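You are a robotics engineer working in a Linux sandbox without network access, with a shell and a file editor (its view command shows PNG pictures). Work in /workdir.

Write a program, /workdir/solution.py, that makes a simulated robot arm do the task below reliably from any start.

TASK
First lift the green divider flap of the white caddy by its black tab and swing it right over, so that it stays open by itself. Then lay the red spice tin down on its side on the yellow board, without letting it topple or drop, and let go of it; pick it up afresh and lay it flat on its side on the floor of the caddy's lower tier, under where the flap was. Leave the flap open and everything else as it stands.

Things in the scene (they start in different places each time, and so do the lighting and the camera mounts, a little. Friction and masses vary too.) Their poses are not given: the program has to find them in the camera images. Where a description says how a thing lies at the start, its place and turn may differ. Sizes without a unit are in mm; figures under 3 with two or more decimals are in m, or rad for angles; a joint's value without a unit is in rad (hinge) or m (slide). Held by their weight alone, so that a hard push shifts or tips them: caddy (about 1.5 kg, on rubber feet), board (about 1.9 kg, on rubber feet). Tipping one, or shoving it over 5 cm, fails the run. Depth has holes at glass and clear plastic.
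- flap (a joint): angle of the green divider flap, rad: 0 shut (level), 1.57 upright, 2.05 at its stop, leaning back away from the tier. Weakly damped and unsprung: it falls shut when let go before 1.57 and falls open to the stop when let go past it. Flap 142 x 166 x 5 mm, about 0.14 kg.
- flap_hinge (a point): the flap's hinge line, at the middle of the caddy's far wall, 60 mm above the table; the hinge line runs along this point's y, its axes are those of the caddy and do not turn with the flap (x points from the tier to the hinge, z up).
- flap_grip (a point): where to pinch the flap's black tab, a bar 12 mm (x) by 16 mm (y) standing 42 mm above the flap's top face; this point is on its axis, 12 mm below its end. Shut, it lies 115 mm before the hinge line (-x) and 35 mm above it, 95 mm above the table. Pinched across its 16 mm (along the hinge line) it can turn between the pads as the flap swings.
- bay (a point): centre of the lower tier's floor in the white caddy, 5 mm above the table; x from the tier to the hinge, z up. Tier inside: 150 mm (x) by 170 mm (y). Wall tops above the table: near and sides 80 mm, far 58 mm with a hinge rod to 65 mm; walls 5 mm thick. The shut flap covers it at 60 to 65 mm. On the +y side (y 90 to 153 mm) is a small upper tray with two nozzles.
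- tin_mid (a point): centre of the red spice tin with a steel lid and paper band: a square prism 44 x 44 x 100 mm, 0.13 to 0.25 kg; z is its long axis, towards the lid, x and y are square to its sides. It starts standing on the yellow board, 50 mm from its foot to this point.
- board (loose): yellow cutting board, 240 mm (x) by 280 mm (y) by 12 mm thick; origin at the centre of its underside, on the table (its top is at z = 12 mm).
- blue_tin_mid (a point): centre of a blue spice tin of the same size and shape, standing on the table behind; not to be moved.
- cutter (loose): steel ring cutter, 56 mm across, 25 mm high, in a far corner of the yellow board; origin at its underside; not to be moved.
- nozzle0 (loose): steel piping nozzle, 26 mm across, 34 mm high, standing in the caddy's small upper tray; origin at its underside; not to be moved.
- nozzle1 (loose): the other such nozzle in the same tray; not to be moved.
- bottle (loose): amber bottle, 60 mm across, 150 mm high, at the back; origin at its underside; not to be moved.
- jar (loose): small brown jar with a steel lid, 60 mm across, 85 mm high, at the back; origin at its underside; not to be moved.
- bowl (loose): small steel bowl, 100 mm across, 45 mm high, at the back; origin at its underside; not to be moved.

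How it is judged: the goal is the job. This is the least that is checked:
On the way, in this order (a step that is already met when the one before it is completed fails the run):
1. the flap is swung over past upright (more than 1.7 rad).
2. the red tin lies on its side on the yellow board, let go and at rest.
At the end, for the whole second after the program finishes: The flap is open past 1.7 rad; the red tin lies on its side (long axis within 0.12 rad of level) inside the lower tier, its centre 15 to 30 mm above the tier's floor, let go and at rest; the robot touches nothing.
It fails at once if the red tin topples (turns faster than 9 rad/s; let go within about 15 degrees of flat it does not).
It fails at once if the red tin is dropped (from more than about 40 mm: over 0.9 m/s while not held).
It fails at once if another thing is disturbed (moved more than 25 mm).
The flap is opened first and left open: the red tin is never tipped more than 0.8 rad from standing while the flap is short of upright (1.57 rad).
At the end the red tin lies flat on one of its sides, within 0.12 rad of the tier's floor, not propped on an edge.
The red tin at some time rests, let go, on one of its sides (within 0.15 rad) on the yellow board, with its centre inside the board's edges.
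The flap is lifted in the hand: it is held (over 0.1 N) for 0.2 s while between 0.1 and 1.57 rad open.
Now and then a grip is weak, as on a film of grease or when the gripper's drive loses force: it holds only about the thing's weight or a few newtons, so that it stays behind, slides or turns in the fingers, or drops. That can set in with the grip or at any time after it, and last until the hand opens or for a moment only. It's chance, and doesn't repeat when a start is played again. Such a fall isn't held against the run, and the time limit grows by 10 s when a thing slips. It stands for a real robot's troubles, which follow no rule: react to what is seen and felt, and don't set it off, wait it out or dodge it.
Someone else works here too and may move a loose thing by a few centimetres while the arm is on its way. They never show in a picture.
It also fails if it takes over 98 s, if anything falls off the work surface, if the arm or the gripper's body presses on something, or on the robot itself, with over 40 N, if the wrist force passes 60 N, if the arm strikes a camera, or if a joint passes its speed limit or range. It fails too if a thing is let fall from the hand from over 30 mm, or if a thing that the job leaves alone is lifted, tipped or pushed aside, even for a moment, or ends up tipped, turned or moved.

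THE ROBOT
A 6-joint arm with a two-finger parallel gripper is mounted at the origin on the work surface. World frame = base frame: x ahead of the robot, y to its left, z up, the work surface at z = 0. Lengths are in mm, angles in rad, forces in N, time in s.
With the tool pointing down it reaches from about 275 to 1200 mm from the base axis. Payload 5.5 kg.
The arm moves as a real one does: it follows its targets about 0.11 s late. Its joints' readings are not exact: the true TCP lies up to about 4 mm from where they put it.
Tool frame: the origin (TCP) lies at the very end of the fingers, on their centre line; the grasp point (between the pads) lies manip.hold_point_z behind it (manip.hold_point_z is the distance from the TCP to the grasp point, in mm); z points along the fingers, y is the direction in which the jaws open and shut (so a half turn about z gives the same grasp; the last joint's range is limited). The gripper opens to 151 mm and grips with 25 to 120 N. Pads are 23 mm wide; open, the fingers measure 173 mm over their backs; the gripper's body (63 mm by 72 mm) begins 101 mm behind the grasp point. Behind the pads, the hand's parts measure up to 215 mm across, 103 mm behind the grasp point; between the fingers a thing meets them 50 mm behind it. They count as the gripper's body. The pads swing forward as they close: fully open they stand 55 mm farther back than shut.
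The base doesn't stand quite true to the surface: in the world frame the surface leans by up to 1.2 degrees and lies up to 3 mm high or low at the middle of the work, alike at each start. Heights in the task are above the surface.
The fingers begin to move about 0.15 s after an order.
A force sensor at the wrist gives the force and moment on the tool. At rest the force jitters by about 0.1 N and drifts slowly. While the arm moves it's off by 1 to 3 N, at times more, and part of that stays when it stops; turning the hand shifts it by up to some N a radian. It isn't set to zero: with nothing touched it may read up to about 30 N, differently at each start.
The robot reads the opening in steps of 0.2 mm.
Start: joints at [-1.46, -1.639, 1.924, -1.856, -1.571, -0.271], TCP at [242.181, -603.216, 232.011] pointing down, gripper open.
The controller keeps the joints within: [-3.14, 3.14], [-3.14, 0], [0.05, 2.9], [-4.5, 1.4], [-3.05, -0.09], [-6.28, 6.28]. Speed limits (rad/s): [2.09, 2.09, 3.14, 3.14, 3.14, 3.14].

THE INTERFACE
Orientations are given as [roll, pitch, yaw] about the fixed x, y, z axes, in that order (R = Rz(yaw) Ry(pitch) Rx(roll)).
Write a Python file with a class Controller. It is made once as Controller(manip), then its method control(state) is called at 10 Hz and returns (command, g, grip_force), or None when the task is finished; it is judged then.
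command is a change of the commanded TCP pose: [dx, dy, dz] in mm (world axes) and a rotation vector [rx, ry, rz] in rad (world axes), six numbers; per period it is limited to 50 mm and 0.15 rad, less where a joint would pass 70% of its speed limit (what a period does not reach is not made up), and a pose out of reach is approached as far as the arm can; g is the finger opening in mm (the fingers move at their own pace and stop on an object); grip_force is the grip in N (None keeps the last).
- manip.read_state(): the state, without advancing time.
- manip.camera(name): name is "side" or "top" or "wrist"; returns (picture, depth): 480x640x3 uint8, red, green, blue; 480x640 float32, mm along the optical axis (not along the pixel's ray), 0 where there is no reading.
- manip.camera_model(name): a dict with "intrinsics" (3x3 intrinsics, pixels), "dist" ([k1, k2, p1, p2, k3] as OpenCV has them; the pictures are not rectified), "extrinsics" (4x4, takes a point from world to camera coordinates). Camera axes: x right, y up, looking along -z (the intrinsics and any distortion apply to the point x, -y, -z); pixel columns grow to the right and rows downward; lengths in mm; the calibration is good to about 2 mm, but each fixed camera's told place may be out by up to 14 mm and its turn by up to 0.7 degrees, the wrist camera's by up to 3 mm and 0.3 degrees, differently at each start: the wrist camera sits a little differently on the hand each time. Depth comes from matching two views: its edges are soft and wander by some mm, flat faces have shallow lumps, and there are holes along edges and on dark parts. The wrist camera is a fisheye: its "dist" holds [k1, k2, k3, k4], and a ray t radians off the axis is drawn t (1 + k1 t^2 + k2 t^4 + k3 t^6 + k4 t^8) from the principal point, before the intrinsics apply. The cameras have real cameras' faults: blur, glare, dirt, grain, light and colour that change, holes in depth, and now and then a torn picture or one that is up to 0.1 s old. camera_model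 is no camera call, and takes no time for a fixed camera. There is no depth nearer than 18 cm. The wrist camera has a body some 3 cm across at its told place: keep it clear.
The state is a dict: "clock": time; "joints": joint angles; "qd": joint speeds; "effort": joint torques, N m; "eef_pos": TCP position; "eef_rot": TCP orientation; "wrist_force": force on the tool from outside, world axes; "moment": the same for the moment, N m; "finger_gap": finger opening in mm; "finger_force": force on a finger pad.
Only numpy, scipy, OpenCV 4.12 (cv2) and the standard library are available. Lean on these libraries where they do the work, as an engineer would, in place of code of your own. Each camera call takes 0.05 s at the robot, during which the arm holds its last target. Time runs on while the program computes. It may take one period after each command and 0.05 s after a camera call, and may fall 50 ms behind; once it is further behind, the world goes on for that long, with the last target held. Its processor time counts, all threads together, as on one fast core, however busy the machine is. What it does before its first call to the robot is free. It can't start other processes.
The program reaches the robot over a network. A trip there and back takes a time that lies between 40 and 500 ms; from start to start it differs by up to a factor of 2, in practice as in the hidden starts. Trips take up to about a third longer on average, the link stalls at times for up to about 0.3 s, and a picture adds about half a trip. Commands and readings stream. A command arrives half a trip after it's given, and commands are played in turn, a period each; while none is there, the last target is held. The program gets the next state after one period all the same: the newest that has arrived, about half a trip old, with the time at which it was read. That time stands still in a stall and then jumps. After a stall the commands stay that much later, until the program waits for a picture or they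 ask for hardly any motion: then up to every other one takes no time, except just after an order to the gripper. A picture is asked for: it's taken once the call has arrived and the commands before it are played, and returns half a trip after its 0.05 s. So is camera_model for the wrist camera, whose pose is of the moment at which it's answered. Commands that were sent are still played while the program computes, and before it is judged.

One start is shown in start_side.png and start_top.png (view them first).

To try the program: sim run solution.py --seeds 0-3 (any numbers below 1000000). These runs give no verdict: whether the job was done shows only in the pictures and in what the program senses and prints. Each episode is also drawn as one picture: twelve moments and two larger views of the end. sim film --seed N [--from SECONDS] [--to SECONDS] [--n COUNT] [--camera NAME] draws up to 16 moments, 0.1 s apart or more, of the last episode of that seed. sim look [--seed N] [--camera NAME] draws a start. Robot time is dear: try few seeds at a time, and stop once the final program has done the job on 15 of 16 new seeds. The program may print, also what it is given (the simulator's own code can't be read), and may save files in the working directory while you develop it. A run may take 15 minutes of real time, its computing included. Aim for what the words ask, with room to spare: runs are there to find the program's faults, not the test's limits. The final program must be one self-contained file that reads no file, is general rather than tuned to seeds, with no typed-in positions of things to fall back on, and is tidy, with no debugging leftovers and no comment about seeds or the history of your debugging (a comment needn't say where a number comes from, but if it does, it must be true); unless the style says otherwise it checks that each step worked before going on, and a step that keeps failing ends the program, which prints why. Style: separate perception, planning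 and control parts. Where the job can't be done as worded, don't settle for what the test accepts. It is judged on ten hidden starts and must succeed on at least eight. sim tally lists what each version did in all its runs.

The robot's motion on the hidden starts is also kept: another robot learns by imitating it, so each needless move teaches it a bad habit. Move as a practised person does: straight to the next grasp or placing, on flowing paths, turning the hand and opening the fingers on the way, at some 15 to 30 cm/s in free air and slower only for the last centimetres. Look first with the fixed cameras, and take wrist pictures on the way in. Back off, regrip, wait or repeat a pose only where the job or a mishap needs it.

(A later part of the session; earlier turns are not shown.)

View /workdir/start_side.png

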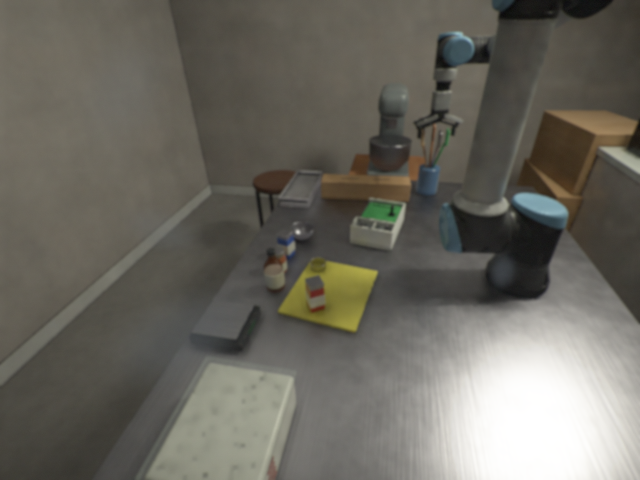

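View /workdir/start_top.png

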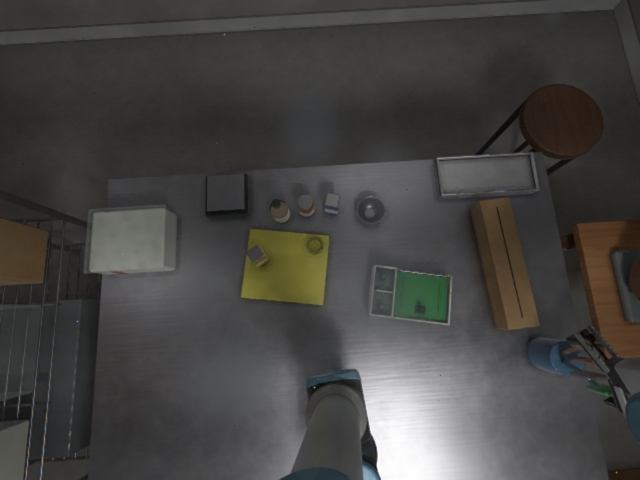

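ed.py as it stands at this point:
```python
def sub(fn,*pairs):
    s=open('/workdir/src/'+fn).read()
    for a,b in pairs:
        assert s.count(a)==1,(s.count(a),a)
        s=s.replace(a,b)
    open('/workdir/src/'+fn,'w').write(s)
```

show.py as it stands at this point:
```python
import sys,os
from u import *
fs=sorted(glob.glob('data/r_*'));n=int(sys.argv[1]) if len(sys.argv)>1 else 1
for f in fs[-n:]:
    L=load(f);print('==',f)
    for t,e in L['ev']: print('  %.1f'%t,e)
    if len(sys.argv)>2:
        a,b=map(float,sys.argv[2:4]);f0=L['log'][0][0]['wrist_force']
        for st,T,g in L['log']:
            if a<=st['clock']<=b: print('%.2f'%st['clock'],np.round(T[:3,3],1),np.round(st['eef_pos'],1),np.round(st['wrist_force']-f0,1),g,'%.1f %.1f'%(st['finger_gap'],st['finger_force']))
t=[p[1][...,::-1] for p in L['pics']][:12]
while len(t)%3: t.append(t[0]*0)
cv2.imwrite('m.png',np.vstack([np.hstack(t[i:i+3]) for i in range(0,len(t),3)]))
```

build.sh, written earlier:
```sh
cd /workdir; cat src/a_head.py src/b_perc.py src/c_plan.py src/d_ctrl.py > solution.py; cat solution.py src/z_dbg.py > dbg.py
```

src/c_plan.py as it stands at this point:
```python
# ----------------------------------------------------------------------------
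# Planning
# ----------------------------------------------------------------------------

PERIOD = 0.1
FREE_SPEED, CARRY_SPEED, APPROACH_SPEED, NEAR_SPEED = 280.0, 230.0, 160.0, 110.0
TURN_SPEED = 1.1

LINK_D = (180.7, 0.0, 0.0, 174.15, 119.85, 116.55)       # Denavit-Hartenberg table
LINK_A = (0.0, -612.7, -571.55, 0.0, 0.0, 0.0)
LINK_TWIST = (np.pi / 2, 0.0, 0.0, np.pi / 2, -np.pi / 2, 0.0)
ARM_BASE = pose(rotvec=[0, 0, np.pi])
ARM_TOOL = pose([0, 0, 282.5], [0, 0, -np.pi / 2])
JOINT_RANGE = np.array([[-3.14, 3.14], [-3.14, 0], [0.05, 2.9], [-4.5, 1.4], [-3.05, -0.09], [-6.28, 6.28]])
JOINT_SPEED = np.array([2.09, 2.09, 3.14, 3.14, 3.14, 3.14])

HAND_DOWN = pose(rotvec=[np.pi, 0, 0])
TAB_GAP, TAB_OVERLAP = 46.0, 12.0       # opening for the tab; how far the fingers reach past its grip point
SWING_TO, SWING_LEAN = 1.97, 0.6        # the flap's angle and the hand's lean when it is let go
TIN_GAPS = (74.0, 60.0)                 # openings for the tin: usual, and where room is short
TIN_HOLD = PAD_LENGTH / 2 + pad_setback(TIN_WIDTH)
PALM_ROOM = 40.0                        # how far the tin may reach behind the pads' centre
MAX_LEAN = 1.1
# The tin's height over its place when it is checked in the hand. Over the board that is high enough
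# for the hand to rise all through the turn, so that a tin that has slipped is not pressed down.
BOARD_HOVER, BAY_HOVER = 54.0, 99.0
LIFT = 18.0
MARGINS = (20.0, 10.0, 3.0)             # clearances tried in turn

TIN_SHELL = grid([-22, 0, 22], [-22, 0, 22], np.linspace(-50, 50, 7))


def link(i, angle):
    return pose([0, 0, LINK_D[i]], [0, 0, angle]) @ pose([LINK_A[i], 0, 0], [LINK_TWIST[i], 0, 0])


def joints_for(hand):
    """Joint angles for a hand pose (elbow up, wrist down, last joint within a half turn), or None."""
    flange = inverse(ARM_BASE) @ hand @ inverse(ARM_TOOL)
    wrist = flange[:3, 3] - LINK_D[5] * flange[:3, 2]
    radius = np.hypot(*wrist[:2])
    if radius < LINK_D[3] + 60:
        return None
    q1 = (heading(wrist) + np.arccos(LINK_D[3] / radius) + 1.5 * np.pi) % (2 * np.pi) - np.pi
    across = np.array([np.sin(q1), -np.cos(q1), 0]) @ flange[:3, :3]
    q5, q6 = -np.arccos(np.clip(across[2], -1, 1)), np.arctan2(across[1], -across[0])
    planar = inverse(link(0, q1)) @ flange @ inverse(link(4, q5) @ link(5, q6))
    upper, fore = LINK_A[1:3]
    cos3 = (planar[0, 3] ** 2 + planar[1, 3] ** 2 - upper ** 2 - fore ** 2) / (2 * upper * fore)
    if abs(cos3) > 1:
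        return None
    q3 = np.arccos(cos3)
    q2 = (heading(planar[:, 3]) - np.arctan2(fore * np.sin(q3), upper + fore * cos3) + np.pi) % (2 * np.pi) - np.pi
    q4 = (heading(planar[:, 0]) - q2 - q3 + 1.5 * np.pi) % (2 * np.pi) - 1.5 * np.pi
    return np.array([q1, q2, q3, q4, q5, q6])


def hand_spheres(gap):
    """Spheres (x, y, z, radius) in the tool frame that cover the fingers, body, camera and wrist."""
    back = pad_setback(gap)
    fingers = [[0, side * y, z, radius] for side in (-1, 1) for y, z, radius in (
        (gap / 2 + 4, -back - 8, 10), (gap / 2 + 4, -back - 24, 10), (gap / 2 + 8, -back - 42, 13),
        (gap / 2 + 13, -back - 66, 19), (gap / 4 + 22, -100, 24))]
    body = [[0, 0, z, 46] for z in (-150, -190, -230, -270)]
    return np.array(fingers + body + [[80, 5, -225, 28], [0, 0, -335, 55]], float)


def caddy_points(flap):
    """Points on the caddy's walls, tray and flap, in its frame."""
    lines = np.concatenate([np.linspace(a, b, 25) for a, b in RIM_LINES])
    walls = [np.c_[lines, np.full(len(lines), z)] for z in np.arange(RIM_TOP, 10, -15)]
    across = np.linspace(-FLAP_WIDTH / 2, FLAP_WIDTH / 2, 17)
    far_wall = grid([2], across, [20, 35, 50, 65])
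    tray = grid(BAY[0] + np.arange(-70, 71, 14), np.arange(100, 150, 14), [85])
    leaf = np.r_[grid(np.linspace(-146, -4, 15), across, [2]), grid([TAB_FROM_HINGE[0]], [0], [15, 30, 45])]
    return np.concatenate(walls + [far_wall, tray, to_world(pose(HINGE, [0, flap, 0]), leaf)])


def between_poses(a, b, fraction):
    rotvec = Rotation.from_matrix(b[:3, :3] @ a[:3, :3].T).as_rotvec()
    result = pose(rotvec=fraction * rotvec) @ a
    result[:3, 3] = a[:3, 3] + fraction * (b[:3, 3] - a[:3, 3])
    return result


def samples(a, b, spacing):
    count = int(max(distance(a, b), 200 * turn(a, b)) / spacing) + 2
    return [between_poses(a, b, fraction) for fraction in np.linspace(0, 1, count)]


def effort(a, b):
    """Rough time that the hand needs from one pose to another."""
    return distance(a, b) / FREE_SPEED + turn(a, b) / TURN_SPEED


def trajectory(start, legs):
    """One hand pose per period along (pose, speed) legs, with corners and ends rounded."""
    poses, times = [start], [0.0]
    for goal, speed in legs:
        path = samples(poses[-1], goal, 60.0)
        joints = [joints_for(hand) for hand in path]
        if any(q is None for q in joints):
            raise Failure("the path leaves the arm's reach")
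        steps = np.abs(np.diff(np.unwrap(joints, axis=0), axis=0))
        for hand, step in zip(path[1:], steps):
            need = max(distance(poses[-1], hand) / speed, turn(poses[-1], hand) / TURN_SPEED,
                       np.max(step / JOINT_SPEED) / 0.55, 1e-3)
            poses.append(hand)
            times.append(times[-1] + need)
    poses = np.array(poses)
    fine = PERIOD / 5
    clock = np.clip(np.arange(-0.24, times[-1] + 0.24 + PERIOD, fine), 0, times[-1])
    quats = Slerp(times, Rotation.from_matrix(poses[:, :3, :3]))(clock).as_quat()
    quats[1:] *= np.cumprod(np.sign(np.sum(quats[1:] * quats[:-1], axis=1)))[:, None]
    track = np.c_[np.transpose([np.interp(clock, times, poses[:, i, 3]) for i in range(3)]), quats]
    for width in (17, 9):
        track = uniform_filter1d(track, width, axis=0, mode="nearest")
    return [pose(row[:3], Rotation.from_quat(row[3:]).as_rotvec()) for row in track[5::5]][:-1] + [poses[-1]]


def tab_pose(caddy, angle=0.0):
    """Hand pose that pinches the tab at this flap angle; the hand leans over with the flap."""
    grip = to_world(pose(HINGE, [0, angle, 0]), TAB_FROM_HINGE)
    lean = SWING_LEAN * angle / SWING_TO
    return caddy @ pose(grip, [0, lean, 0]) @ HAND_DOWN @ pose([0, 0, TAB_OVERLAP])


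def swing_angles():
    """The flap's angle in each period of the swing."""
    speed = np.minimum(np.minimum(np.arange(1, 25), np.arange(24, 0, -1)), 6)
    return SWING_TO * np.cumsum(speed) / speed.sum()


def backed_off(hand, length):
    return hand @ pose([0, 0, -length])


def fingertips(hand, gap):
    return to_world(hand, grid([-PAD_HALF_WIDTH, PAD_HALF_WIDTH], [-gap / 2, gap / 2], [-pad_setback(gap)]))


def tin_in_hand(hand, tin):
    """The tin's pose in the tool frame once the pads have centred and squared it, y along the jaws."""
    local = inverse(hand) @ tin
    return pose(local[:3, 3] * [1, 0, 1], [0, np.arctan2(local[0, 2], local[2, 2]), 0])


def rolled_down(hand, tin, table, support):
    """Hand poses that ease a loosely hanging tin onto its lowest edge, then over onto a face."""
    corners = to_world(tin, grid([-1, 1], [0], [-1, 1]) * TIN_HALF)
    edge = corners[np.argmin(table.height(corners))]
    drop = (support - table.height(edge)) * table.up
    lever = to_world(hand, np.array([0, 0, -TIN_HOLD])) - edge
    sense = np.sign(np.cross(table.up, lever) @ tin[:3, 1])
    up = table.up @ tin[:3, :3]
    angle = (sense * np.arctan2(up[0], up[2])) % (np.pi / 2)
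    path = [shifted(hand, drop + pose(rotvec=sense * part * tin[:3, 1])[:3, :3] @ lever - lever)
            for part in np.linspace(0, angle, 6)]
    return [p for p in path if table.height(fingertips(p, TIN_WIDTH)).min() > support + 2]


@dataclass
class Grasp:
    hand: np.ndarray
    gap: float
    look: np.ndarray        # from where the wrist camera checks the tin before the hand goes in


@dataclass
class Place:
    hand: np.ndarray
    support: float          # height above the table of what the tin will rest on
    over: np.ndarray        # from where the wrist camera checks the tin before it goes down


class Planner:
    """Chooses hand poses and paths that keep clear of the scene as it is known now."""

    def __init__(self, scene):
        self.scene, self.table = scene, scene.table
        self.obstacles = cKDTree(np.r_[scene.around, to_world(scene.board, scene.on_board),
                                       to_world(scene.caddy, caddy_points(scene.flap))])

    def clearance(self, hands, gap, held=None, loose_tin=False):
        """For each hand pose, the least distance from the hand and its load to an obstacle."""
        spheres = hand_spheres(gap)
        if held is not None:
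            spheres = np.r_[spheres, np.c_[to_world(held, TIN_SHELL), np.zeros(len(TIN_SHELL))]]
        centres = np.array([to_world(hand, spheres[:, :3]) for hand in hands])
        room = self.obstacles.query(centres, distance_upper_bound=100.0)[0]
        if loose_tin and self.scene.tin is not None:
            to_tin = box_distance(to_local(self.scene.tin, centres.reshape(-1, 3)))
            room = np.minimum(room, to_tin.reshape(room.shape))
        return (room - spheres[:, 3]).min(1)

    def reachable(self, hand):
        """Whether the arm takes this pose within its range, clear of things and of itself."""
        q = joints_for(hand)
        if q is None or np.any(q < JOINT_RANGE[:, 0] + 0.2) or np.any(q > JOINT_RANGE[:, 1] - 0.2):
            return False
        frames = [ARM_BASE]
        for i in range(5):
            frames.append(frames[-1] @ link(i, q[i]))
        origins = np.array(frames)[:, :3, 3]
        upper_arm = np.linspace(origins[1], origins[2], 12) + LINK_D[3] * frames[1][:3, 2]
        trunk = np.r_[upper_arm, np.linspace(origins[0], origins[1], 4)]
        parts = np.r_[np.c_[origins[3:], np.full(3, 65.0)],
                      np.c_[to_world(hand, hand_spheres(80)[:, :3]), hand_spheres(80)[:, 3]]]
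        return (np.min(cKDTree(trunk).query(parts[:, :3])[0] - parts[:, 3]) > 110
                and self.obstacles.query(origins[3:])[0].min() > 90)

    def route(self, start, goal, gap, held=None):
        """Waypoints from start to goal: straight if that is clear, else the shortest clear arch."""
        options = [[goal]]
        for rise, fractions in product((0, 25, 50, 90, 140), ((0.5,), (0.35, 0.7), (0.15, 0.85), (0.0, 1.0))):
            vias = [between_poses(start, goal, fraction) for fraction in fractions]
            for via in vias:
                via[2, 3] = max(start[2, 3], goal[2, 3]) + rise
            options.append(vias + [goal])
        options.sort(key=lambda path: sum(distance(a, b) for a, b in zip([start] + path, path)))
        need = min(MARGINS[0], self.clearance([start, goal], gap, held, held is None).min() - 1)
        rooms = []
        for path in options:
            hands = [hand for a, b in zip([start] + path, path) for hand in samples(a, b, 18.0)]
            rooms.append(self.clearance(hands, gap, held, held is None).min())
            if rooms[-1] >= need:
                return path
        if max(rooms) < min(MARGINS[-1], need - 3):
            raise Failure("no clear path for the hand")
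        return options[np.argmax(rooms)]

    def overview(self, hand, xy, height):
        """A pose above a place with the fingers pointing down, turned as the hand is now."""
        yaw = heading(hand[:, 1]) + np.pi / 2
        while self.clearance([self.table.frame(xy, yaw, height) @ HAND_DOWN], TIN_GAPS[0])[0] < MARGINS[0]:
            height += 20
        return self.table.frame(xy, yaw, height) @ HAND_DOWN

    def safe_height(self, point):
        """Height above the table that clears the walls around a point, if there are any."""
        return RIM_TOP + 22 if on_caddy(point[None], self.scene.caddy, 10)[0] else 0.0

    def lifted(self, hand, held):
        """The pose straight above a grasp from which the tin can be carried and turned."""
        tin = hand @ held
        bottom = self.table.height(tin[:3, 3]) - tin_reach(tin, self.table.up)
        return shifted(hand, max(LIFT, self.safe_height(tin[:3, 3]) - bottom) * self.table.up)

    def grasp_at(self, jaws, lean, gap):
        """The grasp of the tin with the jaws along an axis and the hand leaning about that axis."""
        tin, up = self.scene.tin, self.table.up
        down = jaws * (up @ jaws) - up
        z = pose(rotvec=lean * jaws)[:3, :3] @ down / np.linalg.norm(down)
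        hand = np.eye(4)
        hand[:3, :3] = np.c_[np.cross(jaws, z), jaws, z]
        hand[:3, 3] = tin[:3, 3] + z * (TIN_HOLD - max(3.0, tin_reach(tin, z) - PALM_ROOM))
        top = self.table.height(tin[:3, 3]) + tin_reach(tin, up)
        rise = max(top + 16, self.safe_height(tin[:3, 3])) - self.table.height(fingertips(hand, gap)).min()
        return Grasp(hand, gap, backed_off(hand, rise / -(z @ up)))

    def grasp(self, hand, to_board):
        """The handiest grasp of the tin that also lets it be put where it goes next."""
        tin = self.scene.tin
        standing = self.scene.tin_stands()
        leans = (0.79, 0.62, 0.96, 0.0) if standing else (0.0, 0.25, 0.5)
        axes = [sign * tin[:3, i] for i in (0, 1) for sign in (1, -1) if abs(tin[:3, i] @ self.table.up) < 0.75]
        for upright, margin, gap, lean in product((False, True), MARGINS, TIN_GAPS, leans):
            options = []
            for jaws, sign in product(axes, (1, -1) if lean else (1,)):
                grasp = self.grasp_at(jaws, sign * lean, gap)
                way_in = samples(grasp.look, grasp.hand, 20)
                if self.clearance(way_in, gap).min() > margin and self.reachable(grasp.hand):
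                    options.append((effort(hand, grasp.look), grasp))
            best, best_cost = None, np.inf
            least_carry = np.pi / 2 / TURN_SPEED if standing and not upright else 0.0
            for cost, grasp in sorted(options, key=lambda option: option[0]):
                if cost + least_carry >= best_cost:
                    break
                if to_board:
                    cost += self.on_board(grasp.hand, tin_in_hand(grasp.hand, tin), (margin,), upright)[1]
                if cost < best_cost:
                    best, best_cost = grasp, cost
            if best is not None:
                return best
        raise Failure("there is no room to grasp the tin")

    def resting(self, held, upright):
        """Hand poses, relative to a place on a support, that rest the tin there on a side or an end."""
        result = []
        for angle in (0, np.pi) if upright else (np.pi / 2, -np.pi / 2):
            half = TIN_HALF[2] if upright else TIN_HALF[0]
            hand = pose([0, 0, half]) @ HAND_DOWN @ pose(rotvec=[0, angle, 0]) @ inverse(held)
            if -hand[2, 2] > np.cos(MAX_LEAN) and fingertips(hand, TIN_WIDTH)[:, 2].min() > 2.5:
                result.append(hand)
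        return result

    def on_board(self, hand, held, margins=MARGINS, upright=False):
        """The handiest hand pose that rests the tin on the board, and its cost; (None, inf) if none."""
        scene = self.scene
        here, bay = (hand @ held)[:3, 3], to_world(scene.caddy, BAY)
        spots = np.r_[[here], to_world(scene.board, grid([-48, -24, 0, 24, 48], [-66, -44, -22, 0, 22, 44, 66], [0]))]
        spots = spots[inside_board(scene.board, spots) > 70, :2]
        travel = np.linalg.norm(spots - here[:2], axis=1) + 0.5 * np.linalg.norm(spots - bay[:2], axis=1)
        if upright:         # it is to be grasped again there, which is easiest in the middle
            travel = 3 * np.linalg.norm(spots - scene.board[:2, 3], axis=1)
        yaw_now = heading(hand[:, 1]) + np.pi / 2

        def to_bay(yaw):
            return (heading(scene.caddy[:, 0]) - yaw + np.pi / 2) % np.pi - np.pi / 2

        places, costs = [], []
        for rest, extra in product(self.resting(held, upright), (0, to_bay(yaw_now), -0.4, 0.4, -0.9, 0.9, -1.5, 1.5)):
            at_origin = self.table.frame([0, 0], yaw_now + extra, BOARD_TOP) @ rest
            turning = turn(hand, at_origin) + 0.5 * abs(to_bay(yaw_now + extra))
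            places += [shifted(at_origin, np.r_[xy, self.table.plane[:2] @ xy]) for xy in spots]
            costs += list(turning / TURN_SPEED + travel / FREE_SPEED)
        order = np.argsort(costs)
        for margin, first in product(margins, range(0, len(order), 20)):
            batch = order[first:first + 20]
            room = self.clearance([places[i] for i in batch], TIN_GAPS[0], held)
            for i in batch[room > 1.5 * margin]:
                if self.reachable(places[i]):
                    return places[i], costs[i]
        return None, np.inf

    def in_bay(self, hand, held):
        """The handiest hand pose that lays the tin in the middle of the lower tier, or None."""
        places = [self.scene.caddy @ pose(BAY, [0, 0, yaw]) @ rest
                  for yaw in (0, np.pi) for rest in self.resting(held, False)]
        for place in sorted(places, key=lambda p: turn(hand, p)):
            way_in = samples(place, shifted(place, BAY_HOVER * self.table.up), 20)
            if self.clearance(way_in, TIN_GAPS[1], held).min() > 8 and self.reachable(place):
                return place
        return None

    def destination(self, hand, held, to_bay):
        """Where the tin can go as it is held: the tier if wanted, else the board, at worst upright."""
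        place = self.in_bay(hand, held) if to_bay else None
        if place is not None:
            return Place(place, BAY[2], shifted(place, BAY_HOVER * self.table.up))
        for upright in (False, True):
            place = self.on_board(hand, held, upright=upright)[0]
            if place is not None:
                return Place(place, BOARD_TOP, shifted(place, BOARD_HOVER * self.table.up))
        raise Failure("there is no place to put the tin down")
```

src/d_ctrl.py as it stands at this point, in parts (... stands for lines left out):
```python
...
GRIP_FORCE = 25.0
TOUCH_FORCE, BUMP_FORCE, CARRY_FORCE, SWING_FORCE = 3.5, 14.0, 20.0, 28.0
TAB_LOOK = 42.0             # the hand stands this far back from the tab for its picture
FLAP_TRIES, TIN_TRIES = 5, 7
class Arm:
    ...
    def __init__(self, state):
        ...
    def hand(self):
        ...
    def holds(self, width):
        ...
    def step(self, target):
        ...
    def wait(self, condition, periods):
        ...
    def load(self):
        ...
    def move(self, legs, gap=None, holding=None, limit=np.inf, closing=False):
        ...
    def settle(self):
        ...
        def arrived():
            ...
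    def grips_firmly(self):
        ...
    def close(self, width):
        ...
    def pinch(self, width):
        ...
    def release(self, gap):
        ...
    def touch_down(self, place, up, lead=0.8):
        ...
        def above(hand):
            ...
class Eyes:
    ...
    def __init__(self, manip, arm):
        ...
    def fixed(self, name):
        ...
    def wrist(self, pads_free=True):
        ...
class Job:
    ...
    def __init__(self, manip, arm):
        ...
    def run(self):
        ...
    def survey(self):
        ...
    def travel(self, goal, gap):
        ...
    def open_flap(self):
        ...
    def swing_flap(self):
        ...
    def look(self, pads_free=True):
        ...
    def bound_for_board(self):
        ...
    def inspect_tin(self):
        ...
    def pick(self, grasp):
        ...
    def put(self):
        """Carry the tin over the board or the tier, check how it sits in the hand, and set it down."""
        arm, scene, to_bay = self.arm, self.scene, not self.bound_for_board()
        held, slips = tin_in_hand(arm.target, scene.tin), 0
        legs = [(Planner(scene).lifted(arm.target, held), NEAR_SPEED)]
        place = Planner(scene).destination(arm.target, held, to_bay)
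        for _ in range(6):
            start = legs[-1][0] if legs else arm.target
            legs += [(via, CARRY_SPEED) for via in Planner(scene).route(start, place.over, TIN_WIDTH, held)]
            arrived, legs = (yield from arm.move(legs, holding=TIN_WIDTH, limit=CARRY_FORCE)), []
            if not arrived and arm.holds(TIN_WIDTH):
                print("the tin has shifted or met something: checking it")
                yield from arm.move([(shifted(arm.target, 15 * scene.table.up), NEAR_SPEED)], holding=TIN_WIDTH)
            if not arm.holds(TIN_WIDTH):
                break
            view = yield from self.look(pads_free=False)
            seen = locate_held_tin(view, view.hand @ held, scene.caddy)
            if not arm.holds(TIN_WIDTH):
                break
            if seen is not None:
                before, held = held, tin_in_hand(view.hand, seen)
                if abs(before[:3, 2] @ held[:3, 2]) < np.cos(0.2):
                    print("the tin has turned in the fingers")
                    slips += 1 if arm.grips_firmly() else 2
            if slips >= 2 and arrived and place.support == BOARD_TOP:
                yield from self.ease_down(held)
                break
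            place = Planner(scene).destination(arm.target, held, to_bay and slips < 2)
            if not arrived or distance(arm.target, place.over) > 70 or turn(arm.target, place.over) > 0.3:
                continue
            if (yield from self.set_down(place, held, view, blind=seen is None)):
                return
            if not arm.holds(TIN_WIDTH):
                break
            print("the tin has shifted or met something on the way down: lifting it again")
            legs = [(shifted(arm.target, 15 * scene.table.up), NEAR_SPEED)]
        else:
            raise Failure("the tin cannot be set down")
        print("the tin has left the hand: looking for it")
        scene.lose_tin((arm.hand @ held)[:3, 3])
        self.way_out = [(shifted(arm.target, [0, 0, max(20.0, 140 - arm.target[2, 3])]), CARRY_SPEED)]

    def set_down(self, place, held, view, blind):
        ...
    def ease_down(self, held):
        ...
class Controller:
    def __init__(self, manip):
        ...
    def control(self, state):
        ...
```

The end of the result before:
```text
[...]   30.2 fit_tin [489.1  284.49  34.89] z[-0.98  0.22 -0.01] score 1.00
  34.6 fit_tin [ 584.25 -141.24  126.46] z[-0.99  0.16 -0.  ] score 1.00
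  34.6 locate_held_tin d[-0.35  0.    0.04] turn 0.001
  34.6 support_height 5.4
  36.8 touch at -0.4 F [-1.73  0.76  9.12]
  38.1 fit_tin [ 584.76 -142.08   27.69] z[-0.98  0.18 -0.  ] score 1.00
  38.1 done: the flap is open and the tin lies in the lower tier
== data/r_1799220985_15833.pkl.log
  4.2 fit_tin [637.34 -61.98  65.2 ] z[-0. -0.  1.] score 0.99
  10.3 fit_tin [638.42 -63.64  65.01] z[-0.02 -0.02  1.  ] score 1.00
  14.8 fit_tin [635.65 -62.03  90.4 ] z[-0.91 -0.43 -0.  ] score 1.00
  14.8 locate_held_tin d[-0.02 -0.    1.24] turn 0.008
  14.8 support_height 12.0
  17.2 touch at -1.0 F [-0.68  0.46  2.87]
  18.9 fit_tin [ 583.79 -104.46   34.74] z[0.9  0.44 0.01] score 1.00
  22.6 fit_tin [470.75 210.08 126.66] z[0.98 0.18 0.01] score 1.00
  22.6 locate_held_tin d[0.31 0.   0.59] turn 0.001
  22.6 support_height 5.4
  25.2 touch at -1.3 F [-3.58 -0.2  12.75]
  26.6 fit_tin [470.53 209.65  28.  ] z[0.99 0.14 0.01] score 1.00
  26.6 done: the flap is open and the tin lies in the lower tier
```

```bash
cd /workdir; python3 - <<'E'
from ed import sub
sub('c_plan.py',
('''        for upright in (False, True):
            place = self.on_board(hand, held, upright=upright)[0]
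''','''        for upright in (False, True):
            place = self.straight_below(hand, held, upright) if over_place else None
            if place is None:
                place = self.on_board(hand, held, upright=upright)[0]
'''),
("def destination(self, hand, held, to_bay):","def destination(self, hand, held, to_bay, over_place=False):"),
('''    def in_bay(self''','''    def straight_below(self, hand, held, upright):
        """The hand pose that rests the tin on the board right below where it is now, or None."""
        spot = self.table.frame((hand @ held)[:2, 3], heading(hand[:, 1]) + np.pi / 2, BOARD_TOP)
        if inside_board(self.scene.board, spot[:3, 3]) > 55:
            for rest in self.resting(held, upright):
                if self.clearance([spot @ rest], TIN_GAPS[0], held)[0] > MARGINS[1] and self.reachable(spot @ rest):
                    return spot @ rest
        return None

    def in_bay(self'''))
sub('d_ctrl.py',("to_bay and slips < 2)","to_bay and slips < 2, over_place=arrived)"))
E
sh build.sh; python3 show.py 1 13 15 | tail -4; (cat dbg.py src/inj.py; echo "PLAN=[(2,6,999,44.38)]") > inj1.py; sim run inj1.py --seeds 9; python3 show.py 1 12.5 20| grep -v -e mount -e _board -e caddy -e angle
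```

```text
14.49 [641.5 -59.3  83.8] [640.6 -59.3  82. ] [ 2.   0.3 -1.7] 44.25 44.2 3.2
14.59 [641.5 -59.3  83.8] [640.8 -59.2  82.5] [ 2.2  0.7 -1.5] 44.25 44.2 3.1
14.69 [641.5 -59.3  83.8] [641.  -59.2  83. ] [ 2.3  0.  -1.5] 44.25 44.2 3.1
14.75 [640.7 -59.9  83.7] [641.1 -59.3  83.2] [ 2.5  0.3 -1.7] 44.25 44.2 3.1
seed 9: ran (34.74 s, 0.85 s of it while the program computed)
  peaks (forces smoothed over 0.04 s; joint_speed as a share of its limit): {'wrist_N': 17.27, 'joint_speed': 0.41}
  printed:
    13.5 the tin has turned in the fingers
    14.6 the tin has left the hand: looking for it
    33.2 done: the flap is open and the tin lies in the lower tier
    /workdir/data/r_1799221035_16919.pkl
seed 9 drawn, picture: /workdir/pics/film_25_9.png
1 run
== data/r_1799221035_16919.pkl.log
  3.2 fit_tin [544.16 189.9   63.33] z[-0.04 -0.    1.  ] score 0.98
  9.5 fit_tin [546.06 189.3   63.83] z[-0.02  0.01  1.  ] score 1.00
  13.5 fit_tin [560.52 195.72  64.21] z[ 0.01  0.   -1.  ] score 1.00
  13.5 locate_held_tin d[-23.9    0.    12.22] turn 1.572
  13.5 the tin has turned in the fingers
  14.6 the tin has left the hand: looking for it
  16.2 fit_tin [558.85 193.54  63.92] z[-0.01  0.    1.  ] score 1.00
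  18.0 fit_tin [560.25 194.73  64.68] z[-0.01  0.    1.  ] score 1.00
  22.2 fit_tin [557.88 231.01  90.35] z[ 1.   -0.07  0.01] score 1.00
  22.2 locate_held_tin d[-0.86  0.    0.49] turn 0.000
  22.2 support_height 12.2
  24.2 touch at -0.8 F [-0.48 -0.81 11.74]
  25.9 fit_tin [557.31 230.47  36.1 ] z[-1.    0.06 -0.01] score 1.00
  29.8 fit_tin [ 530.95 -162.8   126.  ] z[-1.    0.07 -0.01] score 1.00
  29.8 locate_held_tin d[-0.51  0.    0.3 ] turn 0.002
  29.8 support_height 5.4
  31.9 touch at -0.2 F [-3.87  1.8  14.67]
  33.2 fit_tin [ 531.31 -165.63   27.18] z[-1.    0.08 -0.01] score 1.00
  33.2 done: the flap is open and the tin lies in the lower tier
12.51 [561.4 187.   79.9] [555.4 188.1  77.7] [-0.3  0.4 -1.3] 44.38 44.5 0.6
12.62 [563.6 186.6  80.4] [557.9 187.6  78.2] [-0.1  1.  -1.2] 44.38 44.5 0.5
12.71 [565.8 186.1  81. ] [560.  187.1  78.6] [ 0.1 -0.4 -0.6] 44.38 44.5 0.9
12.82 [568.  185.6  81.5] [562.6 186.5  79.2] [-1.1  1.1 -1.1] 44.38 44.5 0.4
12.91 [569.9 185.2  81.9] [564.5 186.2  79.6] [-0.4 -0.3  0.3] 44.38 44.5 0.3
13.01 [571.1 185.   82.2] [567.  185.6  80.2] [-0.8  0.3  1.1] 44.38 44.5 0.4
13.11 [571.6 184.8  82.4] [568.8 185.2  80.7] [-1.4  0.3  0.6] 44.38 44.5 0.4
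13.21 [571.7 184.8  82.4] [570.1 185.   81.2] [-2.1 -0.6  0.5] 44.38 44.5 0.4
13.31 [571.7 184.8  82.4] [570.8 184.9  81.6] [-1.5 -0.   0.3] 44.38 44.5 0.4
13.42 [571.7 184.8  82.4] [571.2 184.8  81.9] [-1.5  0.5  0.5] 44.38 44.5 0.4
13.52 [571.7 184.8  82.4] [571.4 184.8  82.1] [-0.9  0.4 -0. ] 44.38 44.5 0.3
13.84 [571.7 184.9  82.2] [571.6 184.7  82.4] [-0.9  0.5 -0.3] 44.38 44.5 0.2
13.94 [571.6 184.9  82.1] [571.6 184.7  82.3] [-0.9  0.5 -0.1] 44.38 44.5 0.3
14.03 [571.6 185.   82. ] [571.6 184.8  82.3] [-0.9  0.   0.3] 44.38 44.5 0.4
14.13 [571.6 185.   82. ] [571.6 184.8  82.2] [-1.1  0.1  0.6] 44.38 44.5 0.4
14.24 [571.6 185.   82. ] [571.6 184.8  82.2] [-0.9 -0.   0.7] 44.38 44.5 0.4
14.33 [571.6 185.   82. ] [571.6 184.8  82.1] [-0.5 -0.2  0.9] 74.0 44.5 0.4
14.44 [571.6 185.   82. ] [571.6 184.9  82. ] [-0.6 -0.3  0.9] 74.0 44.5 0.4
14.54 [571.6 185.   82. ] [571.6 184.8  82.1] [-0.7 -0.2  0.7] 74.0 44.5 0.4
14.64 [571.6 185.   83. ] [571.6 184.9  82. ] [-0.4  0.6  0.5] 74.0 57.4 0.0
14.74 [571.6 185.   88.5] [571.5 184.9  82. ] [-0.4  0.5  0.2] 74.0 72.9 0.0
14.83 [571.5 185.  100.5] [571.5 184.9  82.3] [-0.6  0.4  0.2] 74.0 74.1 0.0
14.94 [571.3 185.2 116.6] [571.5 184.8  85.3] [ 0.2  0.8 -0.5] 74.0 74.1 0.0
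15.04 [570.7 185.8 131. ] [571.4 184.8  93.1] [-0.1  1.5  0.2] 74.0 74.1 0.0
15.14 [569.7 186.8 139.8] [571.4 185.  105.1] [0.4 1.  0.2] 74.0 74.1 0.0
15.24 [568.2 188.2 143.4] [571.2 185.4 119.5] [-1.3  1.1 -0.5] 74.0 74.1 0.0
15.33 [566.7 189.7 145.2] [570.8 186.1 130.8] [-1.1  0.7 -0.4] 74.0 74.1 0.0
15.44 [565.1 191.3 146.8] [569.8 187.2 138.9] [-0.6  1.1 -0.5] 74.0 74.1 0.0
15.53 [563.5 192.8 148.5] [568.6 188.4 142.2] [-0.6  1.1  0.2] 74.0 74.1 0.0
15.63 [562.1 194.2 150. ] [566.9 189.8 144.3] [-0.2  0.5  1.1] 74.0 74.1 0.0
15.74 [561.1 195.2 151. ] [565.  191.3 146.2] [0.  0.4 0.6] 74.0 74.1 0.0
15.84 [560.5 195.7 151.6] [563.5 192.8 148.1] [-0.1  0.1  0.3] 74.0 74.1 0.0
15.94 [560.4 195.8 151.8] [562.2 194.  149.8] [ 0.  -0.1  0.6] 74.0 74.1 0.0
16.03 [560.4 195.8 151.8] [561.5 194.8 151. ] [ 0.1 -0.5  0. ] 74.0 74.1 0.0
16.13 [560.4 195.8 151.8] [561.  195.3 151.6] [ 0.6  0.3 -0.4] 74.0 74.1 0.0
16.24 [560.  196.1 151.6] [560.6 195.5 151.8] [ 0.   0.4 -0.3] 74.0 74.1 0.0
16.68 [558.3 197.6 150.9] [560.4 195.8 151.8] [-0.3  0.3 -0.4] 74.0 74.1 0.0
16.77 [554.4 200.9 149.4] [560.2 195.9 151.7] [ 0.1 -0.3 -0.1] 74.0 74.1 0.0
16.88 [548.5 206.  147.1] [559.5 196.6 151.4] [ 0.1  0.1 -0.6] 74.0 74.1 0.0
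16.98 [541.4 212.1 144.3] [557.3 198.4 150.3] [ 0.7 -0.8 -0.6] 74.0 74.1 0.0
17.07 [534.1 218.3 141.4] [553.1 202.1 148.4] [ 0.9 -1.1 -0.2] 74.0 74.1 0.0
17.09 [526.8 224.5 138.5] [552.1 202.9 148. ] [ 1.1 -1.5  0.1] 74.0 74.1 0.0
17.27 [519.7 230.6 135.7] [541.7 211.3 143.8] [ 0.6 -1.   0.1] 74.0 74.1 0.0
17.38 [513.8 235.6 133.4] [537.3 215.8 142.1] [ 0.7 -0.3  1.2] 74.0 74.1 0.0
17.47 [510.1 238.8 132. ] [530.9 221.  139.2] [-0.1  1.   1.7] 74.0 74.1 0.0
17.57 [508.4 240.2 131.3] [522.9 227.6 135.9] [-1.   0.5  0. ] 74.0 74.1 0.0
17.67 [508.1 240.5 131.2] [516.9 232.6 133.6] [-1.5  1.3 -0.4] 74.0 74.1 0.0
17.77 [508.1 240.5 131.2] [511.6 237.  131.8] [-1.5  0.8 -0.3] 74.0 74.1 0.0
17.87 [508.1 240.5 131.2] [509.1 239.2 131. ] [-1.2  1.7 -1.2] 74.0 74.1 0.0
17.97 [508.7 240.1 130.5] [508.1 240.2 130.9] [-0.7  1.3  0.3] 74.0 74.1 0.0
18.36 [511.6 238.  127.2] [508.1 240.4 131.2] [-0.4  0.7  0.5] 74.0 74.1 0.0
18.46 [517.3 233.6 120.4] [508.4 240.2 130.9] [-0.6  0.6  0.5] 74.0 74.1 0.0
18.55 [525.3 227.1 110.6] [509.8 239.3 129.4] [-0.8  1.   0.6] 74.0 74.1 0.0
18.65 [534.  219.3  99.4] [513.6 236.6 125.1] [-1.1  0.6  0.9] 74.0 74.1 0.0
18.75 [542.4 211.5  88.4] [519.9 231.8 117.7] [-0.5  0.9  1. ] 74.0 74.1 0.0
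18.85 [550.2 204.1  78. ] [527.8 225.  107.6] [-1.   1.8  0.7] 74.0 74.1 0.0
18.95 [557.  197.8  69. ] [536.2 217.4  96.6] [-0.1  1.9  0.7] 74.0 74.1 0.0
19.05 [561.9 193.2  62.6] [544.4 209.8  85.8] [-0.3  0.7  0.9] 74.0 74.1 0.0
19.16 [564.6 190.7  59. ] [552.4 202.1  75. ] [-1.3 -0.3 -0.1] 74.0 74.1 0.0
19.26 [565.6 189.7  57.6] [558.4 196.4  67.1] [-0.1  0.2 -0.1] 0.0 74.1 0.0
19.36 [565.7 189.6  57.5] [562.4 192.5  61.6] [-0.   0.4  0.6] 0.0 74.1 0.0
19.45 [565.7 189.6  57.5] [564.5 190.6  58.9] [-0.1  0.8  0.5] 0.0 74.1 0.0
19.55 [565.7 189.6  57.5] [565.4 189.7  57.7] [-0.4  0.5  0.1] 0.0 62.4 0.0
19.66 [565.7 189.6  57.5] [565.6 189.5  57.4] [-0.7  0.8  0.9] 0.0 44.9 1.1
19.75 [565.7 189.6  58. ] [565.8 189.6  57.7] [-1.4  1.   2.9] 0.0 43.5 27.9
19.86 [565.7 189.6  60.6] [565.8 189.6  57.6] [-1.   1.   2.3] 0.0 43.5 27.9
19.96 [565.5 189.9  65.3] [565.7 189.6  57.7] [-0.3  0.8 -1. ] 0.0 43.5 27.6
```

```bash
cd /workdir; (cat dbg.py src/inj.py; echo "PLAN=[(2,11,999,44.33)]") > inj1.py; sim run inj1.py --seeds 10; python3 show.py 1 | grep -v -e mount -e _board -e caddy -e angle; sim run dbg.py --seeds 11-18 | grep -v drawn; python3 show.py 8 | grep -v -e mount -e _board -e caddy -e angle -e support
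```

```text
seed 10: ran (27.61 s, 0.53 s of it while the program computed)
  peaks (forces smoothed over 0.04 s; joint_speed as a share of its limit): {'wrist_N': 11.06, 'joint_speed': 0.39}
  printed:
    26.1 done: the flap is open and the tin lies in the lower tier
    /workdir/data/r_1799221086_18199.pkl
seed 10 drawn, picture: /workdir/pics/film_26_10.png
1 run
== data/r_1799221086_18199.pkl.log
  4.2 fit_tin [618.35 -78.76  63.73] z[ 0.01 -0.01  1.  ] score 0.99
  10.1 fit_tin [619.48 -78.49  64.76] z[-0.02 -0.01  1.  ] score 1.00
  14.2 fit_tin [590.93 -59.88  33.94] z[-0.73 -0.68 -0.01] score 1.00
  14.2 locate_held_tin d[-40.35  -0.    39.46] turn 0.001
  14.2 support_height 12.4
  17.3 touch at -3.0 F [-0.12 -0.11  0.33]
  18.9 fit_tin [589.79 -60.82  34.96] z[0.77 0.64 0.01] score 1.00
  22.5 fit_tin [527.62 188.98 126.97] z[ 0.98 -0.2   0.01] score 1.00
  22.5 locate_held_tin d[1.19 0.   0.4 ] turn 0.002
  22.5 support_height 5.4
  24.8 touch at -0.4 F [-2.95  0.36 13.16]
  26.1 fit_tin [526.36 189.61  28.21] z[-0.98  0.19 -0.01] score 1.00
  26.1 done: the flap is open and the tin lies in the lower tier
seed 11: ran (29.17 s, 0.51 s of it while the program computed)
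  peaks (forces smoothed over 0.04 s; joint_speed as a share of its limit): {'wrist_N': 17.46, 'joint_speed': 0.56}
  printed:
    27.6 done: the flap is open and the tin lies in the lower tier
    /workdir/data/r_1799221122_19260.pkl
seed 12: ran (26.88 s, 0.49 s of it while the program computed)
  peaks (forces smoothed over 0.04 s; joint_speed as a share of its limit): {'wrist_N': 10.5, 'joint_speed': 0.39}
  printed:
    25.3 done: the flap is open and the tin lies in the lower tier
    /workdir/data/r_1799221122_19259.pkl
seed 13: ran (28.27 s, 0.46 s of it while the program computed)
  peaks (forces smoothed over 0.04 s; joint_speed as a share of its limit): {'wrist_N': 18.99, 'joint_speed': 0.47}
  printed:
    26.6 done: the flap is open and the tin lies in the lower tier
    /workdir/data/r_1799221122_19261.pkl
seed 14: ran (25.42 s, 0.46 s of it while the program computed)
  peaks (forces smoothed over 0.04 s; joint_speed as a share of its limit): {'wrist_N': 19.19, 'joint_speed': 0.43}
  printed:
    23.9 done: the flap is open and the tin lies in the lower tier
    /workdir/data/r_1799221122_19264.pkl
seed 15: ran (27.89 s, 0.43 s of it while the program computed)
  peaks (forces smoothed over 0.04 s; joint_speed as a share of its limit): {'wrist_N': 12.01, 'joint_speed': 0.4}
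  printed:
    26.3 done: the flap is open and the tin lies in the lower tier
    /workdir/data/r_1799221155_20780.pkl
seed 16: ran (26.41 s, 0.54 s of it while the program computed)
  peaks (forces smoothed over 0.04 s; joint_speed as a share of its limit): {'wrist_N': 16.37, 'joint_speed': 0.54}
  printed:
    24.8 done: the flap is open and the tin lies in the lower tier
    /workdir/data/r_1799221156_20864.pkl
seed 17: ran (28.29 s, 0.57 s of it while the program computed)
  peaks (forces smoothed over 0.04 s; joint_speed as a share of its limit): {'wrist_N': 16.52, 'joint_speed': 0.4}
  printed:
    20.1 the tin has shifted or met something: checking it
    26.8 done: the flap is open and the tin lies in the lower tier
    /workdir/data/r_1799221156_20867.pkl
seed 18: ran (26.85 s, 0.42 s of it while the program computed)
  peaks (forces smoothed over 0.04 s; joint_speed as a share of its limit): {'wrist_N': 14.72, 'joint_speed': 0.41}
  printed:
    25.3 done: the flap is open and the tin lies in the lower tier
    /workdir/data/r_1799221157_20893.pkl
8 run
== data/r_1799221122_19259.pkl.log
  3.1 fit_tin [497.45 138.8   63.51] z[-0.02  0.01  1.  ] score 0.92
  9.7 fit_tin [500.04 138.79  63.65] z[-0.02 -0.    1.  ] score 1.00
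  13.9 fit_tin [499.23 138.55  88.86] z[-0.41  0.91  0.01] score 0.99
  13.9 locate_held_tin d[-0.27 -0.    0.13] turn 0.009
  15.9 touch at -0.1 F [-2.6   0.48  9.81]
  17.6 fit_tin [498.12 138.78  34.96] z[-0.41  0.91 -0.  ] score 1.00
  21.8 fit_tin [ 488.94 -256.99  124.53] z[-0.98  0.19 -0.01] score 1.00
  21.8 locate_held_tin d[0.52 0.   0.15] turn 0.002
  24.0 touch at 0.0 F [-1.7   1.56 11.35]
  25.3 fit_tin [ 488.54 -255.65   26.17] z[-0.97  0.23 -0.01] score 1.00
  25.3 done: the flap is open and the tin lies in the lower tier
== data/r_1799221122_19260.pkl.log
  4.4 fit_tin [ 328.4  -319.3    65.04] z[-0.1   0.06  0.99] score 0.85
  11.5 fit_tin [ 325.5  -318.82   60.3 ] z[-0.02 -0.    1.  ] score 1.00
  15.6 fit_tin [ 327.68 -301.82   85.98] z[-0.99 -0.16 -0.  ] score 1.00
  15.6 locate_held_tin d[ 0.08 -0.    0.24] turn 0.004
  17.7 touch at -0.6 F [-3.12  4.33 17.29]
  19.3 fit_tin [ 325.68 -302.73   30.92] z[0.99 0.17 0.01] score 1.00
  24.2 fit_tin [480.62 283.32 126.79] z[ 0.96 -0.28  0.01] score 1.00
  24.2 locate_held_tin d[ 0.43 -0.    0.21] turn 0.002
  26.3 touch at -0.3 F [-3.57 -1.07 12.02]
  27.6 fit_tin [480.37 281.37  27.95] z[-0.95  0.31 -0.01] score 1.00
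  27.6 done: the flap is open and the tin lies in the lower tier
== data/r_1799221122_19261.pkl.log
  2.7 fit_tin [551.17 240.84  61.86] z[-0.    0.02  1.  ] score 0.91
  9.7 fit_tin [553.21 239.09  64.25] z[-0.01  0.01  1.  ] score 1.00
  13.8 fit_tin [625.74 205.09  90.02] z[-0.84  0.54 -0.01] score 1.00
  13.8 locate_held_tin d[-0.52  0.    0.94] turn 0.001
  16.1 touch at -0.2 F [-2.    0.53  7.95]
  17.8 fit_tin [625.3  206.86  36.72] z[-0.84  0.55 -0.01] score 1.00
  22.5 fit_tin [ 485.19 -260.71  124.87] z[-0.99  0.14 -0.01] score 1.00
  22.5 locate_held_tin d[ 0.43 -0.    0.28] turn 0.001
  25.2 touch at -0.5 F [-3.27  2.35 14.22]
  26.6 fit_tin [ 484.38 -261.76   26.46] z[-0.99  0.11 -0.01] score 1.00
  26.6 done: the flap is open and the tin lies in the lower tier
== data/r_1799221122_19264.pkl.log
  2.4 fit_tin [454.37 114.46  63.4 ] z[-0.01 -0.02  1.  ] score 0.94
  8.5 fit_tin [459.08 114.85  63.15] z[-0.02  0.01  1.  ] score 1.00
  12.7 fit_tin [458.34 114.31  88.2 ] z[-0.5   0.87  0.  ] score 1.00
  12.7 locate_held_tin d[-0.5  -0.    0.82] turn 0.005
  14.7 touch at -0.7 F [-3.7  -0.1  11.35]
  16.3 fit_tin [457.3  115.36  34.32] z[-0.5   0.87 -0.01] score 1.00
  20.3 fit_tin [ 410.48 -254.92  124.28] z[-0.98 -0.22 -0.01] score 1.00
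  20.3 locate_held_tin d[0.77 0.   0.38] turn 0.002
  22.6 touch at -0.8 F [-2.96  3.39 16.24]
  23.9 fit_tin [ 409.11 -256.33   25.6 ] z[0.96 0.28 0.01] score 1.00
  23.9 done: the flap is open and the tin lies in the lower tier
== data/r_1799221155_20780.pkl.log
  4.1 fit_tin [615.03 -88.65  62.09] z[-0.   -0.02  1.  ] score 0.99
  10.7 fit_tin [614.35 -87.74  64.65] z[-0.02 -0.02  1.  ] score 1.00
  15.0 fit_tin [ 607.76 -105.86   90.34] z[-0.83 -0.56 -0.  ] score 1.00
  15.0 locate_held_tin d[0.57 0.   0.42] turn 0.008
  16.8 touch at 0.2 F [-2.28  0.26 10.05]
  18.4 fit_tin [ 606.52 -108.31   35.23] z[0.86 0.52 0.01] score 1.00
  22.8 fit_tin [455.2  203.57 126.08] z[ 0.99 -0.14  0.01] score 1.00
  22.8 locate_held_tin d[ 1.35 -0.    0.25] turn 0.000
  25.0 touch at -0.1 F [-2.24 -0.55  9.06]
  26.3 fit_tin [453.33 202.13  27.7 ] z[-1.    0.08 -0.01] score 1.00
  26.3 done: the flap is open and the tin lies in the lower tier
== data/r_1799221156_20864.pkl.log
  2.8 fit_tin [536.3   67.29  62.17] z[-0.01 -0.    1.  ] score 0.99
  9.2 fit_tin [539.64  67.16  64.13] z[-0.02  0.    1.  ] score 1.00
  13.2 fit_tin [546.44 152.44  89.6 ] z[-0.91  0.42 -0.  ] score 1.00
  13.2 locate_held_tin d[ 0.06 -0.    0.5 ] turn 0.004
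  15.3 touch at -0.4 F [-3.69 -0.13  9.93]
  17.0 fit_tin [546.29 153.61  35.57] z[-0.91  0.42 -0.01] score 1.00
  21.1 fit_tin [ 558.17 -253.16  125.33] z[-1.    0.09 -0.01] score 1.00
  21.1 locate_held_tin d[ 0.55 -0.    0.05] turn 0.001
  23.5 touch at -0.1 F [-2.44  2.45 11.65]
  24.8 fit_tin [ 556.49 -256.68   27.16] z[-1.    0.07 -0.01] score 1.00
  24.8 done: the flap is open and the tin lies in the lower tier
== data/r_1799221156_20867.pkl.log
  3.8 fit_tin [ 481.18 -288.25   63.42] z[-0.   -0.03  1.  ] score 0.91
  10.4 fit_tin [ 482.63 -287.75   61.95] z[-0.02 -0.    1.  ] score 1.00
  14.4 fit_tin [ 490.57 -256.92   87.71] z[-0.84 -0.55  0.  ] score 0.99
  14.4 locate_held_tin d[-0.22  0.    0.17] turn 0.009
  16.3 touch at -0.0 F [-2.56  2.07 12.5 ]
  18.1 fit_tin [ 490.59 -260.39   33.29] z[0.83 0.56 0.01] score 1.00
  20.1 the tin has shifted or met something: checking it
  20.9 fit_tin [ 484.89 -210.19   72.43] z[0.88 0.48 0.01] score 1.00
  20.9 locate_held_tin d[-0.98  0.   13.21] turn 0.002
  23.4 fit_tin [454.17 131.35 126.28] z[ 1.   -0.08  0.01] score 1.00
  23.4 locate_held_tin d[-0.3   0.    0.03] turn 0.001
  25.5 touch at -0.3 F [-2.53  0.2   9.7 ]
  26.8 fit_tin [453.76 129.4   27.39] z[-0.99  0.12 -0.01] score 1.00
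  26.8 done: the flap is open and the tin lies in the lower tier
== data/r_1799221157_20893.pkl.log
  2.9 fit_tin [447.72 198.36  61.71] z[-0.01  0.02  1.  ] score 0.94
  9.8 fit_tin [449.41 198.5   63.15] z[-0.    0.01  1.  ] score 1.00
  13.8 fit_tin [448.95 197.98  87.85] z[-0.56  0.83  0.  ] score 1.00
  13.8 locate_held_tin d[-0.21 -0.    0.81] turn 0.006
  15.8 touch at -0.5 F [-2.55 -0.62  8.71]
  17.4 fit_tin [447.29 197.98  34.67] z[-0.57  0.82 -0.  ] score 1.00
  21.7 fit_tin [ 465.81 -256.19  124.45] z[-0.97  0.25 -0.01] score 1.00
  21.7 locate_held_tin d[ 0.06 -0.    0.2 ] turn 0.002
  23.9 touch at -0.3 F [-3.19  2.91 13.55]
  25.3 fit_tin [ 464.56 -257.47   26.22] z[-0.98  0.19 -0.01] score 1.00
  25.3 done: the flap is open and the tin lies in the lower tier
```

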